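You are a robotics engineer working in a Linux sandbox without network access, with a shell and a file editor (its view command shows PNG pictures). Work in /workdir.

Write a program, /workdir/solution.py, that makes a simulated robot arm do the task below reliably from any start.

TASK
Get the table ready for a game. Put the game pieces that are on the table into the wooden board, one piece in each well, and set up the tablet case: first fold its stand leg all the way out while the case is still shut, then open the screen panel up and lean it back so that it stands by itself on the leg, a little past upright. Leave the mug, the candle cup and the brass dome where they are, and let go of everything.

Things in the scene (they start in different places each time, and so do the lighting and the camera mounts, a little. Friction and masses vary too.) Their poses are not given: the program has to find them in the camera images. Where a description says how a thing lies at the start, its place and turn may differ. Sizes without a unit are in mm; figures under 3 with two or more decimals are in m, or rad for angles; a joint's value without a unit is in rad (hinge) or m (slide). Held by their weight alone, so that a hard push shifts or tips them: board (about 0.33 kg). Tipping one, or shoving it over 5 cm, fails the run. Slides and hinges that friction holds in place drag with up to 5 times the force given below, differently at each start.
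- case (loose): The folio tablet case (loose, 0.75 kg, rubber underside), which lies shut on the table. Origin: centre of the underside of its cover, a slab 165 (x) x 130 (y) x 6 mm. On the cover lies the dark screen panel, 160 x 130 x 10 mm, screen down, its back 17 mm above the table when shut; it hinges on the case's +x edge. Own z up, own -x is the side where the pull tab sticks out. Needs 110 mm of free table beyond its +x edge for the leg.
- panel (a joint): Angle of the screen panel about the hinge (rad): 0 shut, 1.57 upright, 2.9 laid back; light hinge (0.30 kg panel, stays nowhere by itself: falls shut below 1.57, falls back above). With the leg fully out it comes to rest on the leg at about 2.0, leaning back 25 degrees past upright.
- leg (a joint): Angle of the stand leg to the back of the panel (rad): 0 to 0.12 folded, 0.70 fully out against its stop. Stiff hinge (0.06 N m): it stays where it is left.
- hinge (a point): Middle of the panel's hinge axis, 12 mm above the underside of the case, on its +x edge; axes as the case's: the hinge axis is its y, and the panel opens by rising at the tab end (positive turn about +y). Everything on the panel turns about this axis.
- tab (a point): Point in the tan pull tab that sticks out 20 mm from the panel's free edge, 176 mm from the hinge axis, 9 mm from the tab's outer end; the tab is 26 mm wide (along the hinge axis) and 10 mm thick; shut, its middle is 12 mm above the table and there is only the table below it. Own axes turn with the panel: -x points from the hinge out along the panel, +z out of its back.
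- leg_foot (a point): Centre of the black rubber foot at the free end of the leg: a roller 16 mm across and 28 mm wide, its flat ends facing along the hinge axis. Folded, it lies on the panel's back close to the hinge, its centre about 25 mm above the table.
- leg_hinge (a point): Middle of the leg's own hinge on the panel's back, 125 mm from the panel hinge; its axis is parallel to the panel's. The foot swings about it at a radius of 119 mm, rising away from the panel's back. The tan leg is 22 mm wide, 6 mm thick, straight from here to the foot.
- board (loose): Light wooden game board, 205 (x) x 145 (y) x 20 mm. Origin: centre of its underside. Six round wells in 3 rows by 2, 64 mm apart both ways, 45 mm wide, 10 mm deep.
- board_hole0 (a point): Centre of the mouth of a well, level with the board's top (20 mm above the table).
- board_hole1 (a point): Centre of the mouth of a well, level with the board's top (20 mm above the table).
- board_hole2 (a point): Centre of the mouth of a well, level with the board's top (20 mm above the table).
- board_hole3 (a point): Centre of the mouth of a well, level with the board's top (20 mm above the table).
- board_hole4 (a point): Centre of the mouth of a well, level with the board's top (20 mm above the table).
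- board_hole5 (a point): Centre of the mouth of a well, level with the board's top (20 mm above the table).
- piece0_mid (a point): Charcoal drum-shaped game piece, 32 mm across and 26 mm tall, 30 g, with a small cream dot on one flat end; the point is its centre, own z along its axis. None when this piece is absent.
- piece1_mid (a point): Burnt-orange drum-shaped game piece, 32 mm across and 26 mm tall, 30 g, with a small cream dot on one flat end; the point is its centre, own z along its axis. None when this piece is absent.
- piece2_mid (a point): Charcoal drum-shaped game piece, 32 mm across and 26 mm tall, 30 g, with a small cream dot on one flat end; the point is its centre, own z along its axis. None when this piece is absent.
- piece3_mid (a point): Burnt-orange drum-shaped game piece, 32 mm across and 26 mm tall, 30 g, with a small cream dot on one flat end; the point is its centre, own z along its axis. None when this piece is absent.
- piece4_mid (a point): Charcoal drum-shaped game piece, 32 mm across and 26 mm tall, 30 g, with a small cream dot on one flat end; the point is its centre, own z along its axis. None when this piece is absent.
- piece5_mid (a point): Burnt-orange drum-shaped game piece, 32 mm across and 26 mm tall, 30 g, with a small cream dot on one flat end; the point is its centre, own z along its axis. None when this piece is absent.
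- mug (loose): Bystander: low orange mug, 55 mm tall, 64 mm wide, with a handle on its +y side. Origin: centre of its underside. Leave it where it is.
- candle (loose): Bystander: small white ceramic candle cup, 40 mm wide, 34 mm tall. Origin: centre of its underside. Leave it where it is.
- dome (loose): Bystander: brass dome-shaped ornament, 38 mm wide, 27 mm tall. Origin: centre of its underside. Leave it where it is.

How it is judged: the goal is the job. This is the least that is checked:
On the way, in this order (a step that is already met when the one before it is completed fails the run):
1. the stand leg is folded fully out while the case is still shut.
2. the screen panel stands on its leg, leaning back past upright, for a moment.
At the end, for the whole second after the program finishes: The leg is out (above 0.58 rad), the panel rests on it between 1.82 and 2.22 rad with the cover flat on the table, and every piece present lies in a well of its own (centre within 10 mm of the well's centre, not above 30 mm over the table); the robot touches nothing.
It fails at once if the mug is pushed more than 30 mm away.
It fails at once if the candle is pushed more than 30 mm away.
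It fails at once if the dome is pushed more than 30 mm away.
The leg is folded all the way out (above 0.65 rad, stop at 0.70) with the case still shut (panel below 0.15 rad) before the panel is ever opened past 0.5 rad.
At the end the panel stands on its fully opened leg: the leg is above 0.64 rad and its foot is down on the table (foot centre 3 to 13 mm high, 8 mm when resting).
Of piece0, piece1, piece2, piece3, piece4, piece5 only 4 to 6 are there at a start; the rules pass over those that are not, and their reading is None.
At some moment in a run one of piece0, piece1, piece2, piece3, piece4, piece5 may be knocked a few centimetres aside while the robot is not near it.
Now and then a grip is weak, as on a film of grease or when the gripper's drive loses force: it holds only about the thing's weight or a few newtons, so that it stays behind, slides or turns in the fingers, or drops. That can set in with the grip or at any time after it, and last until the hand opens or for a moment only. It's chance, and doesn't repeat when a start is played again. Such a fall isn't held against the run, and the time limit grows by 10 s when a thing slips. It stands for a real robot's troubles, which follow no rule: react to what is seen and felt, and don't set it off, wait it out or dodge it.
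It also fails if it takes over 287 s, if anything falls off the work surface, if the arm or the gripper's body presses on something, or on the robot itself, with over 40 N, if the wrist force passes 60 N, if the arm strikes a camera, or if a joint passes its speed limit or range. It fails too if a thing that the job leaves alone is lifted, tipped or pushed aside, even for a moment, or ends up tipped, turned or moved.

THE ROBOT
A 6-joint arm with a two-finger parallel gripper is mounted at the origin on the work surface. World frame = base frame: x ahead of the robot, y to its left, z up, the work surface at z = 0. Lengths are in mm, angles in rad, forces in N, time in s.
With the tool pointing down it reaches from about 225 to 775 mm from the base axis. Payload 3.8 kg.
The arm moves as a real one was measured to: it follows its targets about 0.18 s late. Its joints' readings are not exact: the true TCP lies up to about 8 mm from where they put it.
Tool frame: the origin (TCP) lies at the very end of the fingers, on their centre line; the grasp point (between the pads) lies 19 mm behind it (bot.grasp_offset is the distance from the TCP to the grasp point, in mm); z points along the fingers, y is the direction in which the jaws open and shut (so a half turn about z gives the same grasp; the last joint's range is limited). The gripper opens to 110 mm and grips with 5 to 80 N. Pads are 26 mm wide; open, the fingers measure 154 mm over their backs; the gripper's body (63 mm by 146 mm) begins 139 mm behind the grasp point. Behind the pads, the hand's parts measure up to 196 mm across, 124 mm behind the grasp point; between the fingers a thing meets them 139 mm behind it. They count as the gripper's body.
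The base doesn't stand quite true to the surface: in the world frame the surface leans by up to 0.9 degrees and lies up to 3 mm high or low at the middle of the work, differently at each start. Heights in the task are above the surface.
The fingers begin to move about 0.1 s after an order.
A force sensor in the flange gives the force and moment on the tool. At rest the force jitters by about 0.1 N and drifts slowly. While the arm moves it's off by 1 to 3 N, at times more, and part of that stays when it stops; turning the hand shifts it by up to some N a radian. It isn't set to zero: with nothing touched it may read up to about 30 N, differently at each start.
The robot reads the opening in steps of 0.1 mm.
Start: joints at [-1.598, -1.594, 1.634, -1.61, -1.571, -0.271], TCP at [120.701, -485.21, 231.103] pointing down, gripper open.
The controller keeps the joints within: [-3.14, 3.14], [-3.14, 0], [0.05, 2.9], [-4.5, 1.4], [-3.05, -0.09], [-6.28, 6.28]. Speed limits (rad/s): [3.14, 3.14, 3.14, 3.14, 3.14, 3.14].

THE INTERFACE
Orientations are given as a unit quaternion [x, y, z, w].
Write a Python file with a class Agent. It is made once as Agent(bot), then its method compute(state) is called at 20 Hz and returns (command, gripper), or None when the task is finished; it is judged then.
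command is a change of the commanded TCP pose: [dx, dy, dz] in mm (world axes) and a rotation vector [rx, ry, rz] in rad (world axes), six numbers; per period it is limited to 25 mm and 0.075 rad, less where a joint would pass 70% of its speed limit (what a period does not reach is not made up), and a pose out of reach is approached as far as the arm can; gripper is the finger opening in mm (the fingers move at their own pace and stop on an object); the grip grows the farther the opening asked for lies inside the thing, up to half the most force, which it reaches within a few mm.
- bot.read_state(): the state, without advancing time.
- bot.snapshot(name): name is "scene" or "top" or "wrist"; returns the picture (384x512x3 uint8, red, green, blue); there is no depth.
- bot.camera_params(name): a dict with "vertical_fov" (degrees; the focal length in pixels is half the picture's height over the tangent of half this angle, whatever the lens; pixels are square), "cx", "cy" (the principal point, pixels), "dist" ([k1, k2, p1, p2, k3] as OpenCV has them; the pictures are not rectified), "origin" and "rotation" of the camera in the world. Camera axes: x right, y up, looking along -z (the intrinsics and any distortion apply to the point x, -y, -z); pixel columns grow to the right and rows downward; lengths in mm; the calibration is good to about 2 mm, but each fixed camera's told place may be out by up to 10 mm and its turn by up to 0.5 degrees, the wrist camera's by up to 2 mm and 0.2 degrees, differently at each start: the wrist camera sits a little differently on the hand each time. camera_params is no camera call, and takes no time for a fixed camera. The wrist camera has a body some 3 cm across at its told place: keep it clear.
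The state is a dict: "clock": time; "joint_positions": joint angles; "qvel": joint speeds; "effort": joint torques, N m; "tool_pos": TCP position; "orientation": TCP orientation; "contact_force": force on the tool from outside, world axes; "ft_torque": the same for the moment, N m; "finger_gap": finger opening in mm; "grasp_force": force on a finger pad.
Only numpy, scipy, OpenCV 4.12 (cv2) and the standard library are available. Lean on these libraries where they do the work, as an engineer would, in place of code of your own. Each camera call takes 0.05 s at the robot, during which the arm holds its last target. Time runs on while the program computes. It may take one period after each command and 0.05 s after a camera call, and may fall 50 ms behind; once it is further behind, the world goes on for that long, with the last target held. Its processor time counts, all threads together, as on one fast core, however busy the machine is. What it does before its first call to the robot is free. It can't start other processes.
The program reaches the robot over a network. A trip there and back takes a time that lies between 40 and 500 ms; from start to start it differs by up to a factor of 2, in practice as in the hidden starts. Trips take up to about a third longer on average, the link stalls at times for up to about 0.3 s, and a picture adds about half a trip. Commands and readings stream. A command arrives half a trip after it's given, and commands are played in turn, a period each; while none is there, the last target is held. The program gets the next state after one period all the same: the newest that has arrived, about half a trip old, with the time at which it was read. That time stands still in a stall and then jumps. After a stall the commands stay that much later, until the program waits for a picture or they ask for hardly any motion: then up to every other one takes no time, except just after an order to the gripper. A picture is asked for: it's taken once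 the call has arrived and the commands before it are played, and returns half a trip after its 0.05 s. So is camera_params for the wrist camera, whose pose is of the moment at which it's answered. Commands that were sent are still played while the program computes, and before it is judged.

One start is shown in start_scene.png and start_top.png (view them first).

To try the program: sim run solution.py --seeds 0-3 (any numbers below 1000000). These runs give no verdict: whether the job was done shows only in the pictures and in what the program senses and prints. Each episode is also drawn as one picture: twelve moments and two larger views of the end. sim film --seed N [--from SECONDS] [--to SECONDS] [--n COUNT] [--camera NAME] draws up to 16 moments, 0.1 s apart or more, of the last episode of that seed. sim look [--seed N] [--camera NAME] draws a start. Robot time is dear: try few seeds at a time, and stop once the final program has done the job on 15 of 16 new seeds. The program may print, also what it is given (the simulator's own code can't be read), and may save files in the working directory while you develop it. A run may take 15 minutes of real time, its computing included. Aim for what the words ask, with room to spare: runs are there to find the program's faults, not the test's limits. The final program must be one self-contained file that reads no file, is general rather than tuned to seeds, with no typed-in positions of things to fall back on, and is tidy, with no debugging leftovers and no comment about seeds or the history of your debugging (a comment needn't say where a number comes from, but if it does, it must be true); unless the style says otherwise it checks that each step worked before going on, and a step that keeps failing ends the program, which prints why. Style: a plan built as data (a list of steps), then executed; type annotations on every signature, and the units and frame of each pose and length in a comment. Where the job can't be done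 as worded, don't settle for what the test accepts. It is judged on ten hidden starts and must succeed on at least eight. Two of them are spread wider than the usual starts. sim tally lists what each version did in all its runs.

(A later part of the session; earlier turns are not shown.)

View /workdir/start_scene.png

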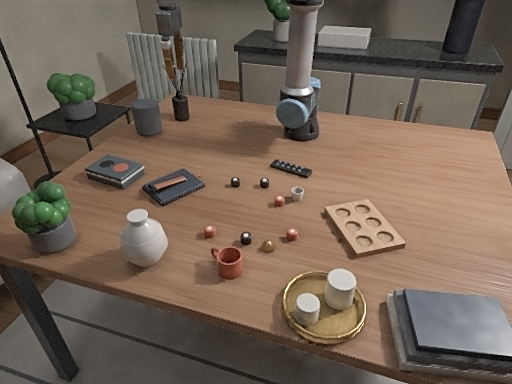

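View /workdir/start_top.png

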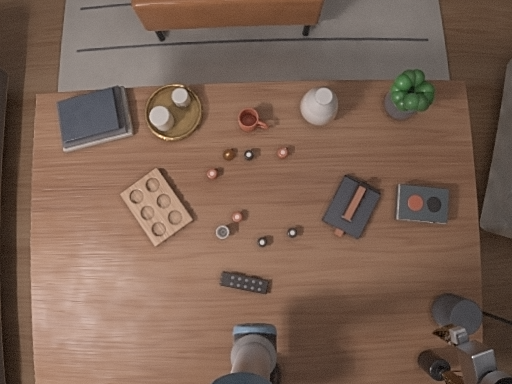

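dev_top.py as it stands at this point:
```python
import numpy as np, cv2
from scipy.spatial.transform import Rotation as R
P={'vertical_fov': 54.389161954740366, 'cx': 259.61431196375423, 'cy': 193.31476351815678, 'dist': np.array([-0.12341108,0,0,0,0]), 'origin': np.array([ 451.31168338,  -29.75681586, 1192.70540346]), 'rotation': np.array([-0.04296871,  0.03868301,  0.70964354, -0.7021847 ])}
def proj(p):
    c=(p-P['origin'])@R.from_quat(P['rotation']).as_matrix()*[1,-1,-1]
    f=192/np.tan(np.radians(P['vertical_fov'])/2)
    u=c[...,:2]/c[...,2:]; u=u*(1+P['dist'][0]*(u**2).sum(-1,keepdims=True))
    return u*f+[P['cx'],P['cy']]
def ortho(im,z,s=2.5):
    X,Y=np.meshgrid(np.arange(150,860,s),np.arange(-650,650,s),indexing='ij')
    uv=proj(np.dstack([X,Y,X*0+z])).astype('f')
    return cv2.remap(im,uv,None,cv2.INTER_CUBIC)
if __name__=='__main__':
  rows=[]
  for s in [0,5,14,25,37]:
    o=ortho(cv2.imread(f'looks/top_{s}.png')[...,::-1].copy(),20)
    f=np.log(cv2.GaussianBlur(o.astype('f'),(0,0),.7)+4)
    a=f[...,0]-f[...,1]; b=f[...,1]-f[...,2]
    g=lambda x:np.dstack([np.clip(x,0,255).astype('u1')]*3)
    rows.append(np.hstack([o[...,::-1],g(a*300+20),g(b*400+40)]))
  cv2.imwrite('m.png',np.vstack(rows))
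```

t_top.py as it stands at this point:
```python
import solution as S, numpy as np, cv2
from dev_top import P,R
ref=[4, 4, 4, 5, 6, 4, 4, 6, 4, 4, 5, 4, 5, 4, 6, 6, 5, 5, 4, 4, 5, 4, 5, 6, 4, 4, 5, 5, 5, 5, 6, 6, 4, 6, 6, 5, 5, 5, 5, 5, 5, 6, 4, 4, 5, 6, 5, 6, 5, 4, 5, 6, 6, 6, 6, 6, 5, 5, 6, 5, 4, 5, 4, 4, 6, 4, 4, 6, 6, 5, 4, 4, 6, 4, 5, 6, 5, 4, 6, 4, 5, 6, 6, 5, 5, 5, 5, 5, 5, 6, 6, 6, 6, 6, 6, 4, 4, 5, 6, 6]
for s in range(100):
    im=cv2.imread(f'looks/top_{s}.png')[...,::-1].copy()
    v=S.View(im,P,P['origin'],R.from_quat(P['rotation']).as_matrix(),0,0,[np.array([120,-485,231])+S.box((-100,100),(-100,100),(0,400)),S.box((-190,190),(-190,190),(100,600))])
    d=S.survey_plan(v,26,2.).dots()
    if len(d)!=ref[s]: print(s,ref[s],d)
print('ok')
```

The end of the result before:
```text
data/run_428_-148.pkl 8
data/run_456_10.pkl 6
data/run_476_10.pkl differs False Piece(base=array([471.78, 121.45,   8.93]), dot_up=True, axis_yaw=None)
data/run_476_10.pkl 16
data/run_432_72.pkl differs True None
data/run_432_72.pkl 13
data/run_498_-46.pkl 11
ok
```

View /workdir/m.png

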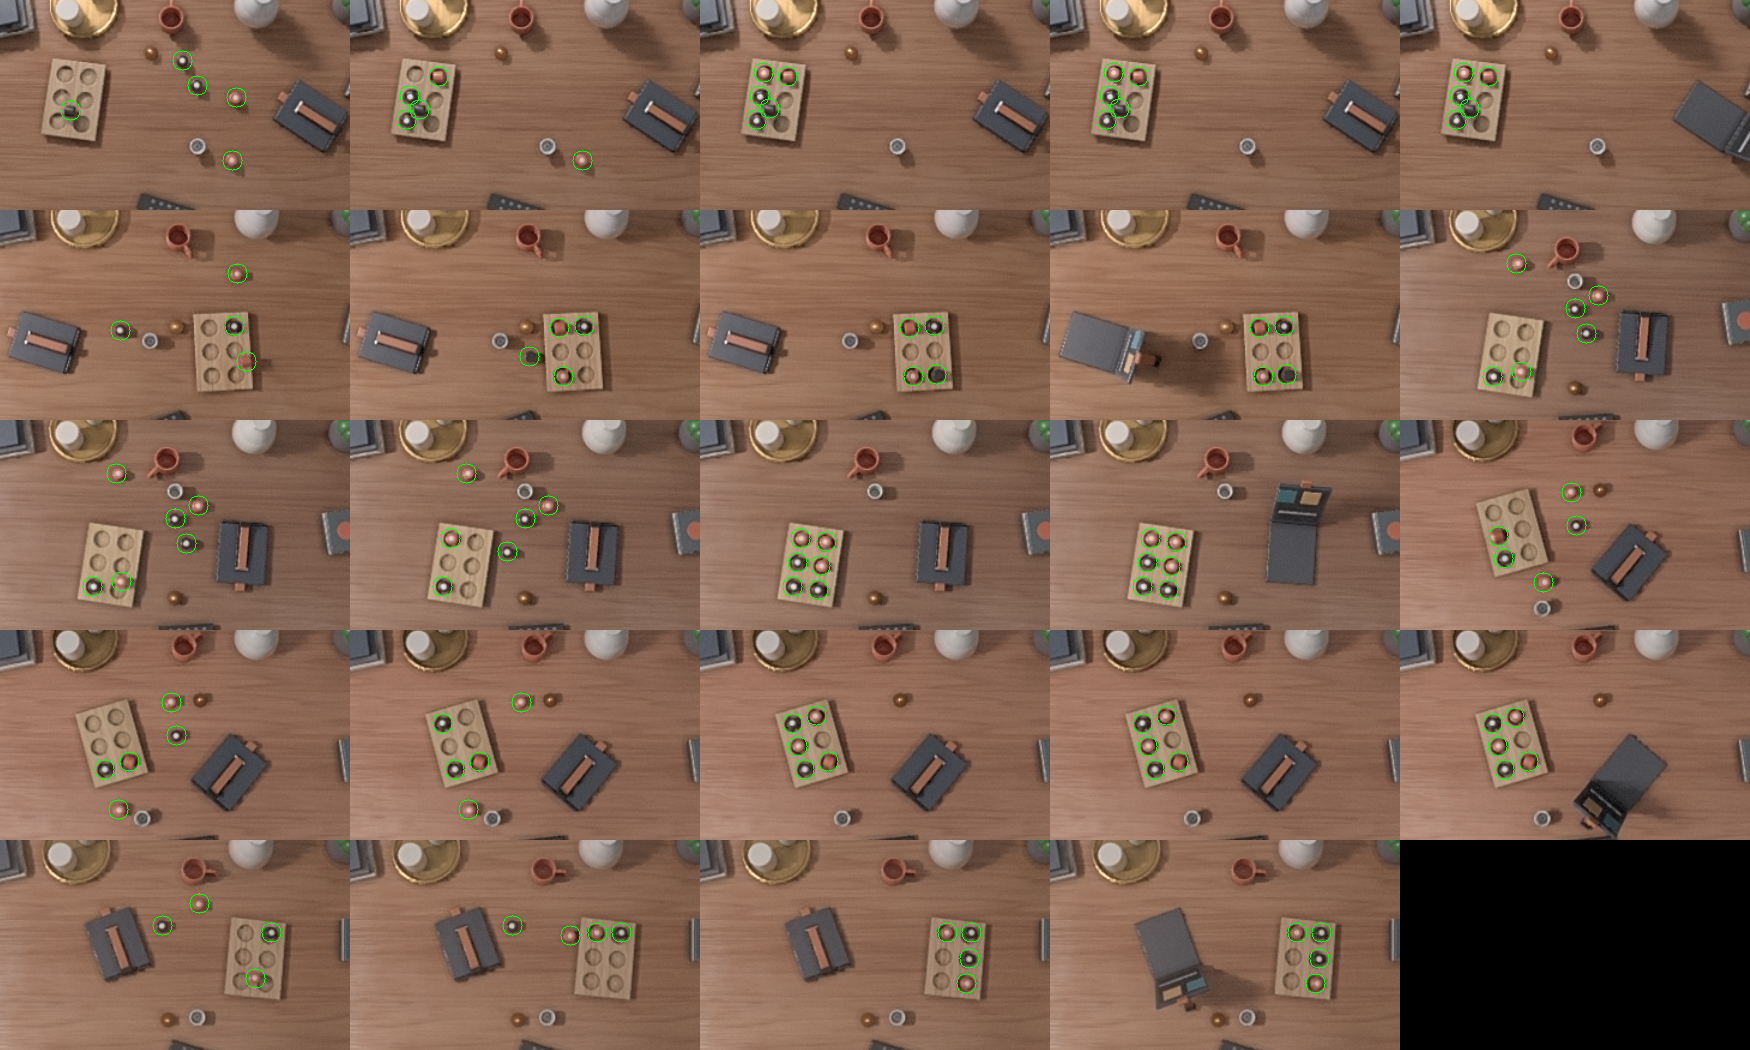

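```bash
cd /workdir; cat > t_r.py <<'E'
import solution as S, numpy as np, cv2
from dev_top import P,R
rows=[]
for s in range(100):
    im=cv2.imread(f'looks/top_{s}.png')[...,::-1].copy()
    v=S.View(im,P,P['origin'],R.from_quat(P['rotation']).as_matrix(),0,0,[])
    c=S.survey_plan(v,20,4.); k=c.match(c.warm,S.case_shape,np.radians(np.arange(0,360,6)))
    r=np.hypot(*S.to_world(k,np.array([[155,0,0],[150,45,0],[150,-45,0],[-98,0,0.]]))[:,:2].T); rows.append([s,*r])
rows=np.array(rows).round()
print(rows[np.argsort(-rows[:,1:].max(1))[:6]]); print(rows[np.argsort(rows[:,1:].min(1))[:5]])
E
python3 t_r.py; sed -n '1,90p' solution.py; echo ......; sed -n '/^class Step:/,$p' solution.py; awk 'length>120{print FILENAME": "FNR": "length}' solution.py
```

```text
[[ 65. 803. 812. 787. 565.]
 [ 46. 789. 770. 800. 557.]
 [ 23. 762. 730. 787. 587.]
 [ 27. 749. 707. 787. 673.]
 [ 18. 747. 709. 780. 625.]
 [ 43. 741. 705. 771. 596.]]
[[ 61. 367. 347. 399. 591.]
 [ 56. 358. 357. 375. 608.]
 [  4. 377. 370. 398. 622.]
 [ 94. 410. 372. 454. 562.]
 [ 14. 393. 424. 374. 619.]]
"""Put the game pieces into the board, fold the tablet case's leg out and stand its panel up.

The overhead camera finds things roughly; the wrist camera measures them by fitting their
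outlines in several views. The tool points straight down throughout: the leg's roller and the
panel's tab are held by their flat sides in a light grip, in which they can pivot.

Units are mm, rad, N and s. "World" is the robot's base frame as the joint readings give it.
A yaw is the heading of a frame's x axis about world z. Heights called "above the table" are
added to the world z that was measured for the table at that place.
"""
from __future__ import annotations

import itertools
from collections.abc import Callable, Generator, Sequence
from dataclasses import dataclass, replace
from functools import partial
from typing import Any, TypeVar

import cv2
import numpy as np
from scipy import ndimage
from scipy.optimize import least_squares
from scipy.spatial.transform import Rotation

Array = np.ndarray
T = TypeVar("T")
Colour = Callable[[Array], Array]  # RGB picture to a channel in which a part is brighter than its surround
Motion = Generator[Array, None, T]  # yields one command per period and returns a T

# --- Robot ---
PERIOD = 0.05  # s
TRAVEL_SPEED, CARRY_SPEED, APPROACH_SPEED, SWING_SPEED = 350.0, 220.0, 120.0, 60.0  # mm/s, peak
TURN_SPEED = 1.3  # rad/s, peak
YAW_RANGE = 4.3  # rad either side of the last joint's middle
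INNER_RADIUS = 300.0  # mm from the base axis that paths stay outside of
FEEL_LEAD = 3.5  # mm that the command may run ahead of the arm when feeling downwards
CONTACT_FORCE = 6.0  # N
PAD_HALF_WIDTH = 13.0  # mm, along tool x
FULL_OPENING, LOOK_OPENING = 110.0, 84.0  # mm
FINGER_ROOM = 7.0  # mm between a pad and the thing it goes down beside
SQUEEZE = 4.0  # mm that the ordered opening lies inside a thing
GRIP_STIFFNESS = 14.0  # N on a pad per mm of further squeeze
CARRY_GRIP, PIVOT_GRIP, LEAST_GRIP = 32.0, 9.0, 3.5  # N on a pad
PARK = np.array([250.0, -380.0, 270.0])  # TCP, mm, world: the arm hides none of the work from above

# --- Heights of the TCP, mm above the table ---
HOVER_HEIGHT = 78.0  # a carried piece clears the mug
OVER_LEG_HEIGHT = 130.0
OVER_PANEL_HEIGHT = 225.0

# --- Board and pieces, mm; board frame: origin at the centre of its underside ---
BOARD_HALF_SIZE = (102.5, 72.5)
BOARD_TOP, WELL_FLOOR = 20.0, 10.0
WELLS = np.array([(x, y, WELL_FLOOR) for x in (-64.0, 0.0, 64.0) for y in (-32.0, 32.0)])
PIECE_RADIUS, PIECE_LENGTH, DOT_RADIUS = 16.0, 26.0, 7.1
GRIP_HEIGHT = 13.0  # of the TCP above a piece's lowest point
SEATED_OFFSET, SEATED_HEIGHT = 7.5, 2.7  # how far a seated piece may be from its ideal place

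# --- Case, mm; case frame: origin at the centre of its underside, tab towards -x ---
HINGE = np.array([82.5, 0.0, 12.0])  # case frame
LEG_HINGE = np.array([-125.0, 0.0, 9.0])  # panel frame: origin at HINGE, case axes when shut
FOOT = np.array([119.0, 0.0, 0.0])  # leg frame: origin at LEG_HINGE, panel axes when folded
TAB = np.array([-176.0, 0.0, 0.0])  # panel frame
PANEL_REACH = 165.0  # from the hinge to the free edge
FOOT_WIDTH, TAB_WIDTH = 28.0, 26.0
LEG_STOP, LEG_OUT, LEG_OVERDRIVE = 0.70, 0.67, 0.03  # rad
PANEL_REST, PANEL_RELEASE = 2.0, 1.97  # rad

# --- Vision ---
SURVEY_CENTRE, SURVEY_HALF_SIZE = (510.0, 0.0), (330.0, 600.0)  # mm, world: the arm's part of the table
# Spread of the hand's errors: camera shift along tool x, y (mm), camera turn about tool x, y,
# and the hand's lean about the radial and tangential axes and its twist about z (rad).
HAND_ERROR_SPREAD = np.array([1.5, 1.5, 0.002, 0.002, 0.008, 0.008, 0.015])
GOOD_FIT, ROUGH_FIT = 0.5, 0.35  # share of an outline that must lie on edges in the pictures


class StepFailed(Exception):
    """A step saw or felt that it has not worked."""


# ------------------------------------------------------------------------------------ geometry

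def turn(axis: str, angle: float | Sequence[float]) -> Array:
    """Rotation matrix for angles (rad) about fixed axes."""
    return Rotation.from_euler(axis, angle).as_matrix()


def heading(yaw: float) -> Array:
    """Horizontal unit vector, world frame."""
    return np.array([np.cos(yaw), np.sin(yaw), 0.0])
......
class Step:
    """One step of the plan. Its action checks its own result and raises StepFailed if it is not there."""
    name: str
    action: Callable[[], Motion[None]]
    attempts: int = 3
    retry_from: str | None = None  # the earlier step to go back to after a failure


class Agent:
    """Builds the plan from a first overhead picture and executes it."""

    def __init__(self, bot: Any) -> None:
        self.arm = Arm(bot)
        self.hand_errors = np.zeros(len(HAND_ERROR_SPREAD))
        self.overhead = view = self.arm.look_from_above()
        self.first_survey, coarse = survey_plan(view, PIECE_LENGTH, 2.0), survey_plan(view, BOARD_TOP, 4.0)
        # Poses in the world frame (mm, rad): see to_world and case_parts.
        self.board = coarse.match(0.25 * coarse.light - coarse.red, board_shape, np.radians(np.arange(0, 180, 5)))
        self.case = np.r_[coarse.match(coarse.warm, case_shape, np.radians(np.arange(0, 360, 6))), 0.06, 0.0]
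        self.overhead_error = np.zeros(3)  # mm, world: wrist camera's position of a thing less the overhead's
        # Points in mm in the world frame, where the overhead camera puts them.
        self.ornaments = np.array([point for point in coarse.bulky()  # may be taller than the hand hovers
                                   if min(flat_distance(point, self.board), flat_distance(point, self.case)) > 130])
        self.first_seen = [dot for dot in self.first_survey.dots() if not self.is_case(dot)]
        self.loose = list(self.first_seen)
        self.misses: list[Array] = []  # places where the wrist camera then found no piece
        self.blocked: list[tuple[Array, float]] = []  # piece (mm, world) and yaw (rad) of grips that hit something
        self.filled: set[int] = set()  # wells
        self.clear_z = 0.0  # mm, world: lowest TCP height for crossing the table
        self.run = self.execute(self.make_plan())

    def compute(self, state: dict[str, Any]) -> tuple[Array, float] | None:
        """The next command and finger opening (mm), or None at the end."""
        self.arm.state = state
        command = next(self.run, None)
        return None if command is None else (command, self.arm.opening)

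    def make_plan(self) -> list[Step]:
        """The whole job, in order."""
        return [
            Step("measure the board", self.measure_board),
            *(Step(f"place piece {n}", partial(self.fill_wells, n), 6) for n in range(1, len(self.first_seen) + 1)),
            Step("check the pieces", self.clear_table, 5),
            Step("measure the case", self.measure_case),
            Step("fold the leg out", self.fold_leg, 4, "measure the case"),
            Step("stand the panel up", self.raise_panel, 4, "measure the case"),
            Step("check the pieces again", self.clear_table, 5),
            Step("count the pieces", self.count_pieces, 1),
        ]

    def execute(self, plan: list[Step]) -> Motion[None]:
        """Run the steps in turn; one that uses up its attempts ends the program."""
        names, failures, index = [step.name for step in plan], [0] * len(plan), 0
        while index < len(plan):
            step = plan[index]
            try:
                yield from step.action()
                self.report(f"{step.name}: done")
                index += 1
            except StepFailed as failure:
                failures[index] += 1
                self.report(f"{step.name}: {failure}")
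                yield from self.let_go()
                if failures[index] >= step.attempts:
                    self.report(f"stopping: '{step.name}' failed {failures[index]} time(s), last because {failure}")
                    return
                index = names.index(step.retry_from or step.name)

    def report(self, text: str) -> None:
        """Print a line of progress."""
        print(f"[{self.arm.state['clock']:5.1f} s] {text}")

    def let_go(self) -> Motion[None]:
        """Free whatever is between the fingers and rise clear of it."""
        arm = self.arm
        yield from arm.open(max(arm.opening, 2 * (PIECE_RADIUS + FINGER_ROOM)))
        yield from arm.move(at_height(arm.position, max(arm.position[2] + 35, HOVER_HEIGHT)), APPROACH_SPEED)

    def off_ornaments(self, point: Array) -> Array:
        """A TCP position (mm, world), raised if the open fingers could brush an ornament there."""
        if count_near(self.ornaments, point - self.overhead_error, 75):
            return at_height(point, max(point[2], self.board[2] + OVER_LEG_HEIGHT))
        return point

    def views_of(self, pose: Array, stations: Sequence[Sequence[float]]) -> Motion[list[View]]:
        """Wrist views from stations: TCP x, y, z (mm) and yaw (rad) in the frame of a pose."""
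        views = []
        for *point, yaw in stations:
            target = self.off_ornaments(to_world(pose, np.array(point)))
            yield from self.arm.travel(target, self.arm.nearest_yaw(pose[5] + yaw, target), self.clear_z)
            views.append((yield from self.arm.look()))
        return views

    # --- board and pieces ---

    def on_table(self, point: Array) -> Array:
        """The point of the table, taken as the board's plane, under a point (mm, world)."""
        return point - (0, 0, (point - self.board[:3]) @ turn("xyz", self.board[3:6])[:, 2])

    def from_overhead(self, point: Array) -> Array:
        """The point of the table (mm, world) under one that the overhead camera gives."""
        return self.on_table(point + self.overhead_error)

    def measure_board(self) -> Motion[None]:
        """Fit the board's pose, and with it the hand's errors, to views from both ends."""
        arm = self.arm
        yield from arm.travel(PARK)
        self.board[5] = arm.nearest_yaw(self.board[5], self.board, np.pi)
        stations = [(0, 0, 170, 0), (0, 0, 65, 0), (-50, 0, 80, 0), (50, 0, 80, 0),
                    (0, 0, 80, np.pi), (-50, 0, 80, np.pi)]
        views = yield from self.views_of(self.board, stations)
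        fit = fit_outline(board_parts, self.board, (30, 30, 15, 0.015, 0.015, 0.2), views, self.hand_errors,
                          (30, 12, 5, 3), calibrate=True)
        if fit.quality < GOOD_FIT:
            raise StepFailed("the wrist camera does not find the board's outline")
        self.overhead_error = fit.values[:3] - self.board[:3]
        self.board, self.hand_errors = fit.values, fit.hand_errors
        table_normal = turn("xyz", self.board[3:6])[:, 2] @ turn("z", self.case[5])  # case frame
        self.case[:5] = np.r_[self.case[:3] + self.overhead_error, -table_normal[1], table_normal[0]]

    def survey(self) -> Motion[None]:
        """Park, and see from above which wells are still filled and which pieces are loose."""
        yield from self.arm.travel(PARK)
        yield from self.arm.settle()
        plan, first = survey_plan(self.arm.look_from_above(), PIECE_LENGTH, 2.0), self.first_survey
        change = np.maximum(abs(plan.warm - first.warm), 2 * abs(plan.red - first.red))
        changed = (plan.ring_mean(change, 0, 10) > 0.12) & first.seen
        wells = to_world(self.board, WELLS) - self.overhead_error
        seated = wells[sorted(self.filled)]
        spots = [dot for dot in plan.dots() if not count_near(seated, dot, 14)]
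        unexplained = ~plan.around([*seated, *spots], 22)
        for colour in (orange, charcoal):  # pieces that have fallen over
            new = changed & ~ndimage.binary_dilation(first.body(colour), iterations=2)
            body = plan.body(colour) & unexplained & (new | plan.around(self.first_seen, 24))
            spots += [blob for blob in plan.blobs(body) if not count_near(spots, blob, 22)]
        self.loose = [spot for spot in spots if not self.is_case(spot) and not count_near(self.ornaments, spot, 5)
                      and count_near(self.misses, spot, 10) < 3]
        self.filled = {n for n in self.filled if changed[plan.around([wells[n]], 8)].any()
                       and not count_near(self.loose, wells[n], 26)}

    def is_case(self, spot: Array) -> bool:
        """Whether a spot (mm, overhead) is on the case, parts of which can resemble pieces."""
        corners = np.vstack([part.corners for part in case_parts(self.case)]) - self.overhead_error
        outline = cv2.convexHull(self.overhead.project(corners).astype(np.float32))
        depth = cv2.pointPolygonTest(outline, tuple(self.overhead.project(spot)), True)  # pixels
        return depth > (-6 if self.panel_stands() else 3)

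    def find_piece(self, near: Array, radius: float, turning: float = 0.0) -> Motion[tuple[Piece | None, list[View]]]:
        """Measure the piece within radius (mm) of a point (mm, world), after turning the hand (rad)."""
        arm = self.arm
        arm.opening = LOOK_OPENING
        yaw = self.free_yaw(near, arm.yaw + turning)
        aside, z = 35 * heading(yaw), self.board[2] + HOVER_HEIGHT
        yield from arm.travel(self.off_ornaments(at_height(near + aside, z)), yaw, self.clear_z)
        views = [(yield from arm.look())]
        spot = spot_piece(views[0].corrected(self.hand_errors), self.support(near) + (0, 0, PIECE_LENGTH), radius)
        if spot is None:
            return None, views
        point, colour = spot
        yield from arm.travel(self.off_ornaments(at_height(point - aside, z)))
        views.append((yield from arm.look()))
        piece = fit_by_dot(views, self.hand_errors, point)
        return piece or fit_by_body(views, self.hand_errors, self.support(point), colour), views

    def support(self, point: Array) -> Array:
        """What a piece at a point (mm, world) may be taken to rest on: the table, or a level within the wells."""
        return self.on_table(point) + (0, 0, WELL_FLOOR + 3 if self.on_board(point) else 0)

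    def on_board(self, points: Array) -> Array:
        """Whether points (mm, world) are over the board."""
        return (abs((points - self.board[:3]) @ turn("z", self.board[5]))[..., :2] < BOARD_HALF_SIZE).all(axis=-1)

    def panel_cost(self, point: Array, yaw: float) -> float:
        """How deep (cm) a standing panel is in the room the hand needs over a point (mm, world) at a yaw (rad)."""
        if not self.panel_stands():
            return 0.0
        edge = on_panel(self.case, box((-185, -150), (-65, 0, 65), (0,)), self.case[7])
        x, y, _ = ((edge - point) @ turn("z", yaw)).T  # mm, about the tool
        return max(np.min([x + 145, 80 - x, 110 - abs(y)], axis=0).max(), 0) / 10

    def free_yaw(self, point: Array, wish: float) -> float:
        """The yaw nearest a wish (rad) that keeps the hand off a standing panel over a point (mm, world)."""
        turning = min(np.radians(np.arange(-180, 180, 30)), key=lambda a: self.panel_cost(point, wish + a) + abs(a) / 100)
        return self.arm.nearest_yaw(wish + turning, point)

    def grip_yaw(self, piece: Piece, views: list[View]) -> float:
        """The tool yaw (rad) that puts the fingers farthest from whatever stands beside a piece."""
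        centre = piece.base + (0, 0, 18)
        plans = [Plan2D(view.corrected(self.hand_errors), centre, (60, 60), 1.0) for view in views]
        points = plans[0].points
        clutter = np.max([plan.clutter() for plan in plans], axis=0)
        if self.on_board(centre):
            clutter = np.any([plan.body(colour) for plan in plans for colour in (orange, charcoal)], axis=0)
        else:
            clutter[self.on_board(points)] = 1
        clutter = clutter * (flat_distance(points, centre) > PIECE_RADIUS + 6)

        def cost(yaw: float) -> float:
            x, y, _ = np.moveaxis(abs((points - centre) @ turn("z", yaw)), -1, 0)
            to_finger = np.hypot(np.maximum(x - PAD_HALF_WIDTH, 0), np.maximum(abs(y - 26) - 6, 0))  # mm
            crowding = np.average(clutter, weights=np.exp(-to_finger / 5))
            tried = sum(flat_distance(base, centre) < 15 and abs(np.sin(yaw - old)) < 0.5 for base, old in self.blocked)
            return 5 * crowding + tried + self.panel_cost(centre, yaw) + abs(yaw - self.arm.yaw) / 100

        yaws = np.radians(np.arange(0, 360, 10)) if piece.axis_yaw is None else piece.axis_yaw + np.arange(4) * np.pi / 2
        return min((self.arm.nearest_yaw(yaw, centre) for yaw in yaws), key=cost)

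    def well_of(self, piece: Piece) -> int | None:
        """The well on whose floor a piece is seen to stand, dot up, if any."""
        offsets = to_world(self.board, WELLS) - piece.base
        seated = (np.hypot(offsets[:, 0], offsets[:, 1]) < SEATED_OFFSET) & (abs(offsets[:, 2]) < SEATED_HEIGHT)
        return int(seated.argmax()) if piece.dot_up and seated.any() else None

    def pick(self, piece: Piece, views: list[View]) -> Motion[float]:
        """Grip a piece. Returns the TCP's height above its base (mm)."""
        arm = self.arm
        yaw, base = self.grip_yaw(piece, views), piece.base
        certain = piece.dot_up and not self.on_board(base)  # on the board it may be tilted
        arm.opening = 2 * (PIECE_RADIUS + FINGER_ROOM + (0 if certain else 3))
        yield from arm.move(at_height(base, arm.position[2]), TRAVEL_SPEED, yaw)
        yield from arm.open(arm.opening)
        yield from arm.move(base + (0, 0, PIECE_LENGTH + (8 if certain else 16)), APPROACH_SPEED)
        short = yield from arm.feel_down(base[2] + GRIP_HEIGHT)
        if short > 7:
            self.blocked.append((base, yaw))
            raise StepFailed("a finger came down on something")
        yield from arm.grip("the piece", 2 * PIECE_RADIUS if certain else PIECE_LENGTH, CARRY_GRIP)
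        return GRIP_HEIGHT + short

    def place(self, ground: Array, height: float, beyond: float = -1.5) -> Motion[float]:
        """Set the held piece, whose base is height (mm) below the TCP, down at a point (mm, world).

        It is lowered until it touches or is beyond (mm) the ground. Returns how far short it stopped (mm).
        """
        arm = self.arm
        hover = at_height(ground, self.board[2] + HOVER_HEIGHT)
        yield from arm.travel(hover, self.free_yaw(ground, arm.yaw), self.clear_z, CARRY_SPEED, "the piece")
        yield from arm.move(ground + (0, 0, height + 20), APPROACH_SPEED, holding="the piece")
        short = yield from arm.feel_down(ground[2] + height - beyond)
        yield from arm.open(arm.opening + SQUEEZE + 9)
        yield from arm.move(hover, APPROACH_SPEED)
        return short

    def bare_spot(self, others: list[Array]) -> Array:
        """A roomy place on the table (mm, world) near the board, clear of the other pieces (mm, overhead)."""
        plan = self.first_survey
        taken = (plan.clutter() > 0.5) & ~plan.around(self.first_seen, 26)
        taken |= plan.around(others, PIECE_RADIUS) | self.on_board(plan.points + self.overhead_error) | ~plan.seen
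        room = ndimage.distance_transform_edt(~taken, sampling=plan.step)  # mm
        reachable = abs(flat_distance(plan.points, np.zeros(2)) - 500) < 170
        score = np.where(reachable, np.minimum(room, 70) - flat_distance(plan.points, self.board) / 20, -np.inf)
        return self.from_overhead(plan.points[np.unravel_index(score.argmax(), score.shape)])

    def put_in_well(self, piece: Piece, views: list[View], others: list[Array]) -> Motion[int]:
        """Put a piece into a well that none of the others (mm, overhead) blocks, and see that it sits there."""
        wells = to_world(self.board, WELLS)
        free = [n for n, well in enumerate(wells)
                if n not in self.filled and not count_near(others, well - self.overhead_error, 36)]
        if not free:
            raise StepFailed("no well is free")
        n = max(free, key=lambda n: flat_distance(wells[n], piece.base))
        short = yield from self.place(wells[n], (yield from self.pick(piece, views)))
        piece, views = yield from self.find_piece(wells[n], 25)
        fit = fit_outline(board_parts, self.board, (10, 10, 0.1, 1e-4, 1e-4, 0.1), views, self.hand_errors, (10, 3))
        if fit.quality > GOOD_FIT:
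            self.board = fit.values
        if piece is None:
            raise StepFailed("the piece is not seen in its well")
        # Without a dot to measure, it must have gone down to the floor untouched and be seen there.
        seated = self.well_of(piece) == n if piece.dot_up else short < 4 and flat_distance(piece.base, wells[n]) < 10
        if not seated:
            raise StepFailed("the piece does not sit in its well")
        return n

    def seat_piece(self) -> Motion[None]:
        """Get the loose piece nearest the board into a well."""
        self.loose.sort(key=lambda spot: flat_distance(self.from_overhead(spot), self.board))
        spot, others, self.loose = self.loose[0], self.loose[1:], []  # after a failure the list is made anew
        turning = count_near(self.misses, spot, 10) * np.pi / 2
        piece, views = yield from self.find_piece(self.from_overhead(spot), 75, turning)
        if piece and self.on_board(piece.base) and self.well_of(piece) is None:
            ground = self.bare_spot(others)  # it may be tilted; on the open table it comes to rest flat
            yield from self.place(ground, (yield from self.pick(piece, views)), beyond=8)
            piece, views = yield from self.find_piece(ground, 60)
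        if piece is None:
            self.misses.append(spot)
            raise StepFailed("the piece is not where it was last seen")
        well = self.well_of(piece)
        self.filled.add((yield from self.put_in_well(piece, views, others)) if well is None else well)
        self.loose = others

    def fill_wells(self, count: int) -> Motion[None]:
        """Seat pieces until count wells are filled, or no loose piece is in sight."""
        while len(self.filled) < count:
            if not self.loose:
                yield from self.survey()
            if not self.loose:
                return
            yield from self.seat_piece()

    def clear_table(self) -> Motion[None]:
        """Look from above for pieces outside the wells, and seat them."""
        yield from self.survey()
        while self.loose and len(self.filled) < len(WELLS):
            yield from self.seat_piece()

    def count_pieces(self) -> Motion[None]:
        """See that every piece of the start is in a well."""
        yield from self.arm.settle()
        if len(self.filled) < len(self.first_seen):
            raise StepFailed(f"only {len(self.filled)} of {len(self.first_seen)} pieces are seen in wells")

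    # --- case ---

    def fit_case(self, views: list[View], guesses: Sequence[tuple[float, float]], rough: bool = False) -> None:
        """Update the case from views, trying each guess of the leg's and the panel's angle (rad)."""
        fits = []
        for leg, panel in guesses:
            spread = (20, 20, 15 if rough else 0.01, 1e-5, 1e-5, 0.2, 0.2, 0.1 if panel else 1e-5)
            fits.append(fit_outline(case_parts, np.r_[self.case[:6], leg, panel], spread, views, self.hand_errors,
                                    (30, 12, 5, 3) if rough else (12, 5, 3)))
        fit = max(fits, key=lambda fit: fit.quality)
        if fit.quality < GOOD_FIT:
            raise StepFailed("the wrist camera does not find the case's outline")
        self.case = fit.values

    def panel_stands(self) -> bool:
        """Whether the panel was last seen leaning back."""
        return self.case[7] > np.pi / 2

    def measure_case(self) -> Motion[None]:
        """Fit the case's pose and its leg's angle, or see that a dropped panel has come to stand."""
        self.arm.opening = FULL_OPENING
        if self.panel_stands():
            yield from self.look_at_panel()
            if self.panel_stands():
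                return
        self.clear_z = 0.0
        folded = self.case[6] < 0.2
        z = HOVER_HEIGHT if folded else OVER_LEG_HEIGHT
        views = yield from self.views_of(self.case, [(0, 0, z, 0), (85, -35, z, 0), (85, 35, z, 0)])
        self.fit_case(views, [(leg, 0.0) for leg in ((0.06,) if folded else (0.1, 0.3, 0.5, LEG_STOP))], rough=True)

    def fold_leg(self) -> Motion[None]:
        """Swing the leg to its stop by the flat ends of its foot."""
        arm, case = self.arm, self.case
        if self.panel_stands() or case[6] > LEG_OUT:
            return
        foot = on_leg(case, FOOT, case[6])
        grip = at_height(foot, max(foot[2] - 7, on_panel(case, np.array([0, 0, 9.5]), 0.0)[2]))
        arm.opening = FOOT_WIDTH + 2 * FINGER_ROOM
        yield from arm.travel(grip + (0, 0, 21), arm.nearest_yaw(case[5] - self.hand_errors[6], grip))
        yield from arm.open(arm.opening)
        if (yield from arm.feel_down(grip[2])) > 5:
            raise StepFailed("a finger came down on the foot")
        yield from arm.grip("the foot", FOOT_WIDTH, PIVOT_GRIP)
        start, offset = case[6], arm.position - foot
        self.case = np.r_[case[:6], LEG_STOP, 0.0]
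        yield from arm.follow(lambda u: on_leg(case, FOOT, start + u * (LEG_STOP + LEG_OVERDRIVE - start)) + offset,
                              SWING_SPEED, holding="the foot")
        yield from arm.wait(0.5)
        yield from arm.open(FOOT_WIDTH + 2 * FINGER_ROOM)
        yield from arm.move(at_height(arm.position, case[2] + OVER_LEG_HEIGHT), APPROACH_SPEED)
        arm.opening = FULL_OPENING
        z = OVER_LEG_HEIGHT
        views = yield from self.views_of(case, [(85, -45, z, 0), (85, 45, z, 0), (0, 0, z, 0)])
        self.fit_case(views, [(leg, 0.0) for leg in (0.1, 0.3, 0.5, LEG_STOP)])
        if self.case[6] < LEG_OUT:
            raise StepFailed(f"the leg is only {self.case[6]:.2f} rad out")

    def raise_panel(self) -> Motion[None]:
        """Swing the panel over by the sides of its tab and lean it on the leg."""
        arm = self.arm
        if not self.panel_stands():
            views = yield from self.views_of(self.case, [(-98, 0, OVER_LEG_HEIGHT, np.pi), (-98, 0, 65, np.pi)])
            self.fit_case(views, [(self.case[6], 0.0)])
            case = self.case
            tab = on_panel(case, TAB, 0.0)
            grip = on_panel(case, np.array([-PANEL_REACH - PAD_HALF_WIDTH - 3, 0, -5]), 0.0)
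            yield from arm.open(TAB_WIDTH + 2 * FINGER_ROOM)
            yield from arm.move(grip + (0, 0, 17), APPROACH_SPEED, arm.nearest_yaw(
                case[5] + np.pi - self.hand_errors[6], grip))
            if (yield from arm.feel_down(grip[2])) > 5:
                raise StepFailed("a finger came down on the panel")
            yield from arm.grip("the tab", TAB_WIDTH, PIVOT_GRIP)
            offset = arm.position - tab
            self.case, self.clear_z = np.r_[case[:7], PANEL_REST], case[2] + OVER_PANEL_HEIGHT
            yield from arm.follow(lambda u: on_panel(case, TAB, u * PANEL_RELEASE) + offset, SWING_SPEED,
                                  holding="the tab")
            yield from arm.wait(0.5)
            yield from arm.open(TAB_WIDTH + 2 * FINGER_ROOM)
            yield from self.look_at_panel()
        leg, panel = self.case[6:8]
        if abs(panel - PANEL_REST) > 0.12 or leg < LEG_OUT - 0.06:
            raise StepFailed(f"the panel is at {panel:.2f} rad with the leg at {leg:.2f} rad")

    def look_at_panel(self) -> Motion[None]:
        """See from above whether the panel stands or is shut."""
        z = OVER_PANEL_HEIGHT
        yield from self.arm.move(at_height(self.arm.position, self.case[2] + z), APPROACH_SPEED)
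        self.arm.opening = FULL_OPENING
        views = yield from self.views_of(self.case, [(150, -45, z, np.pi), (150, 45, z, np.pi)])
        self.fit_case(views, [(LEG_STOP, PANEL_REST), (LEG_STOP, 0.0)])
solution.py: 822: 122
solution.py: 844: 121
```

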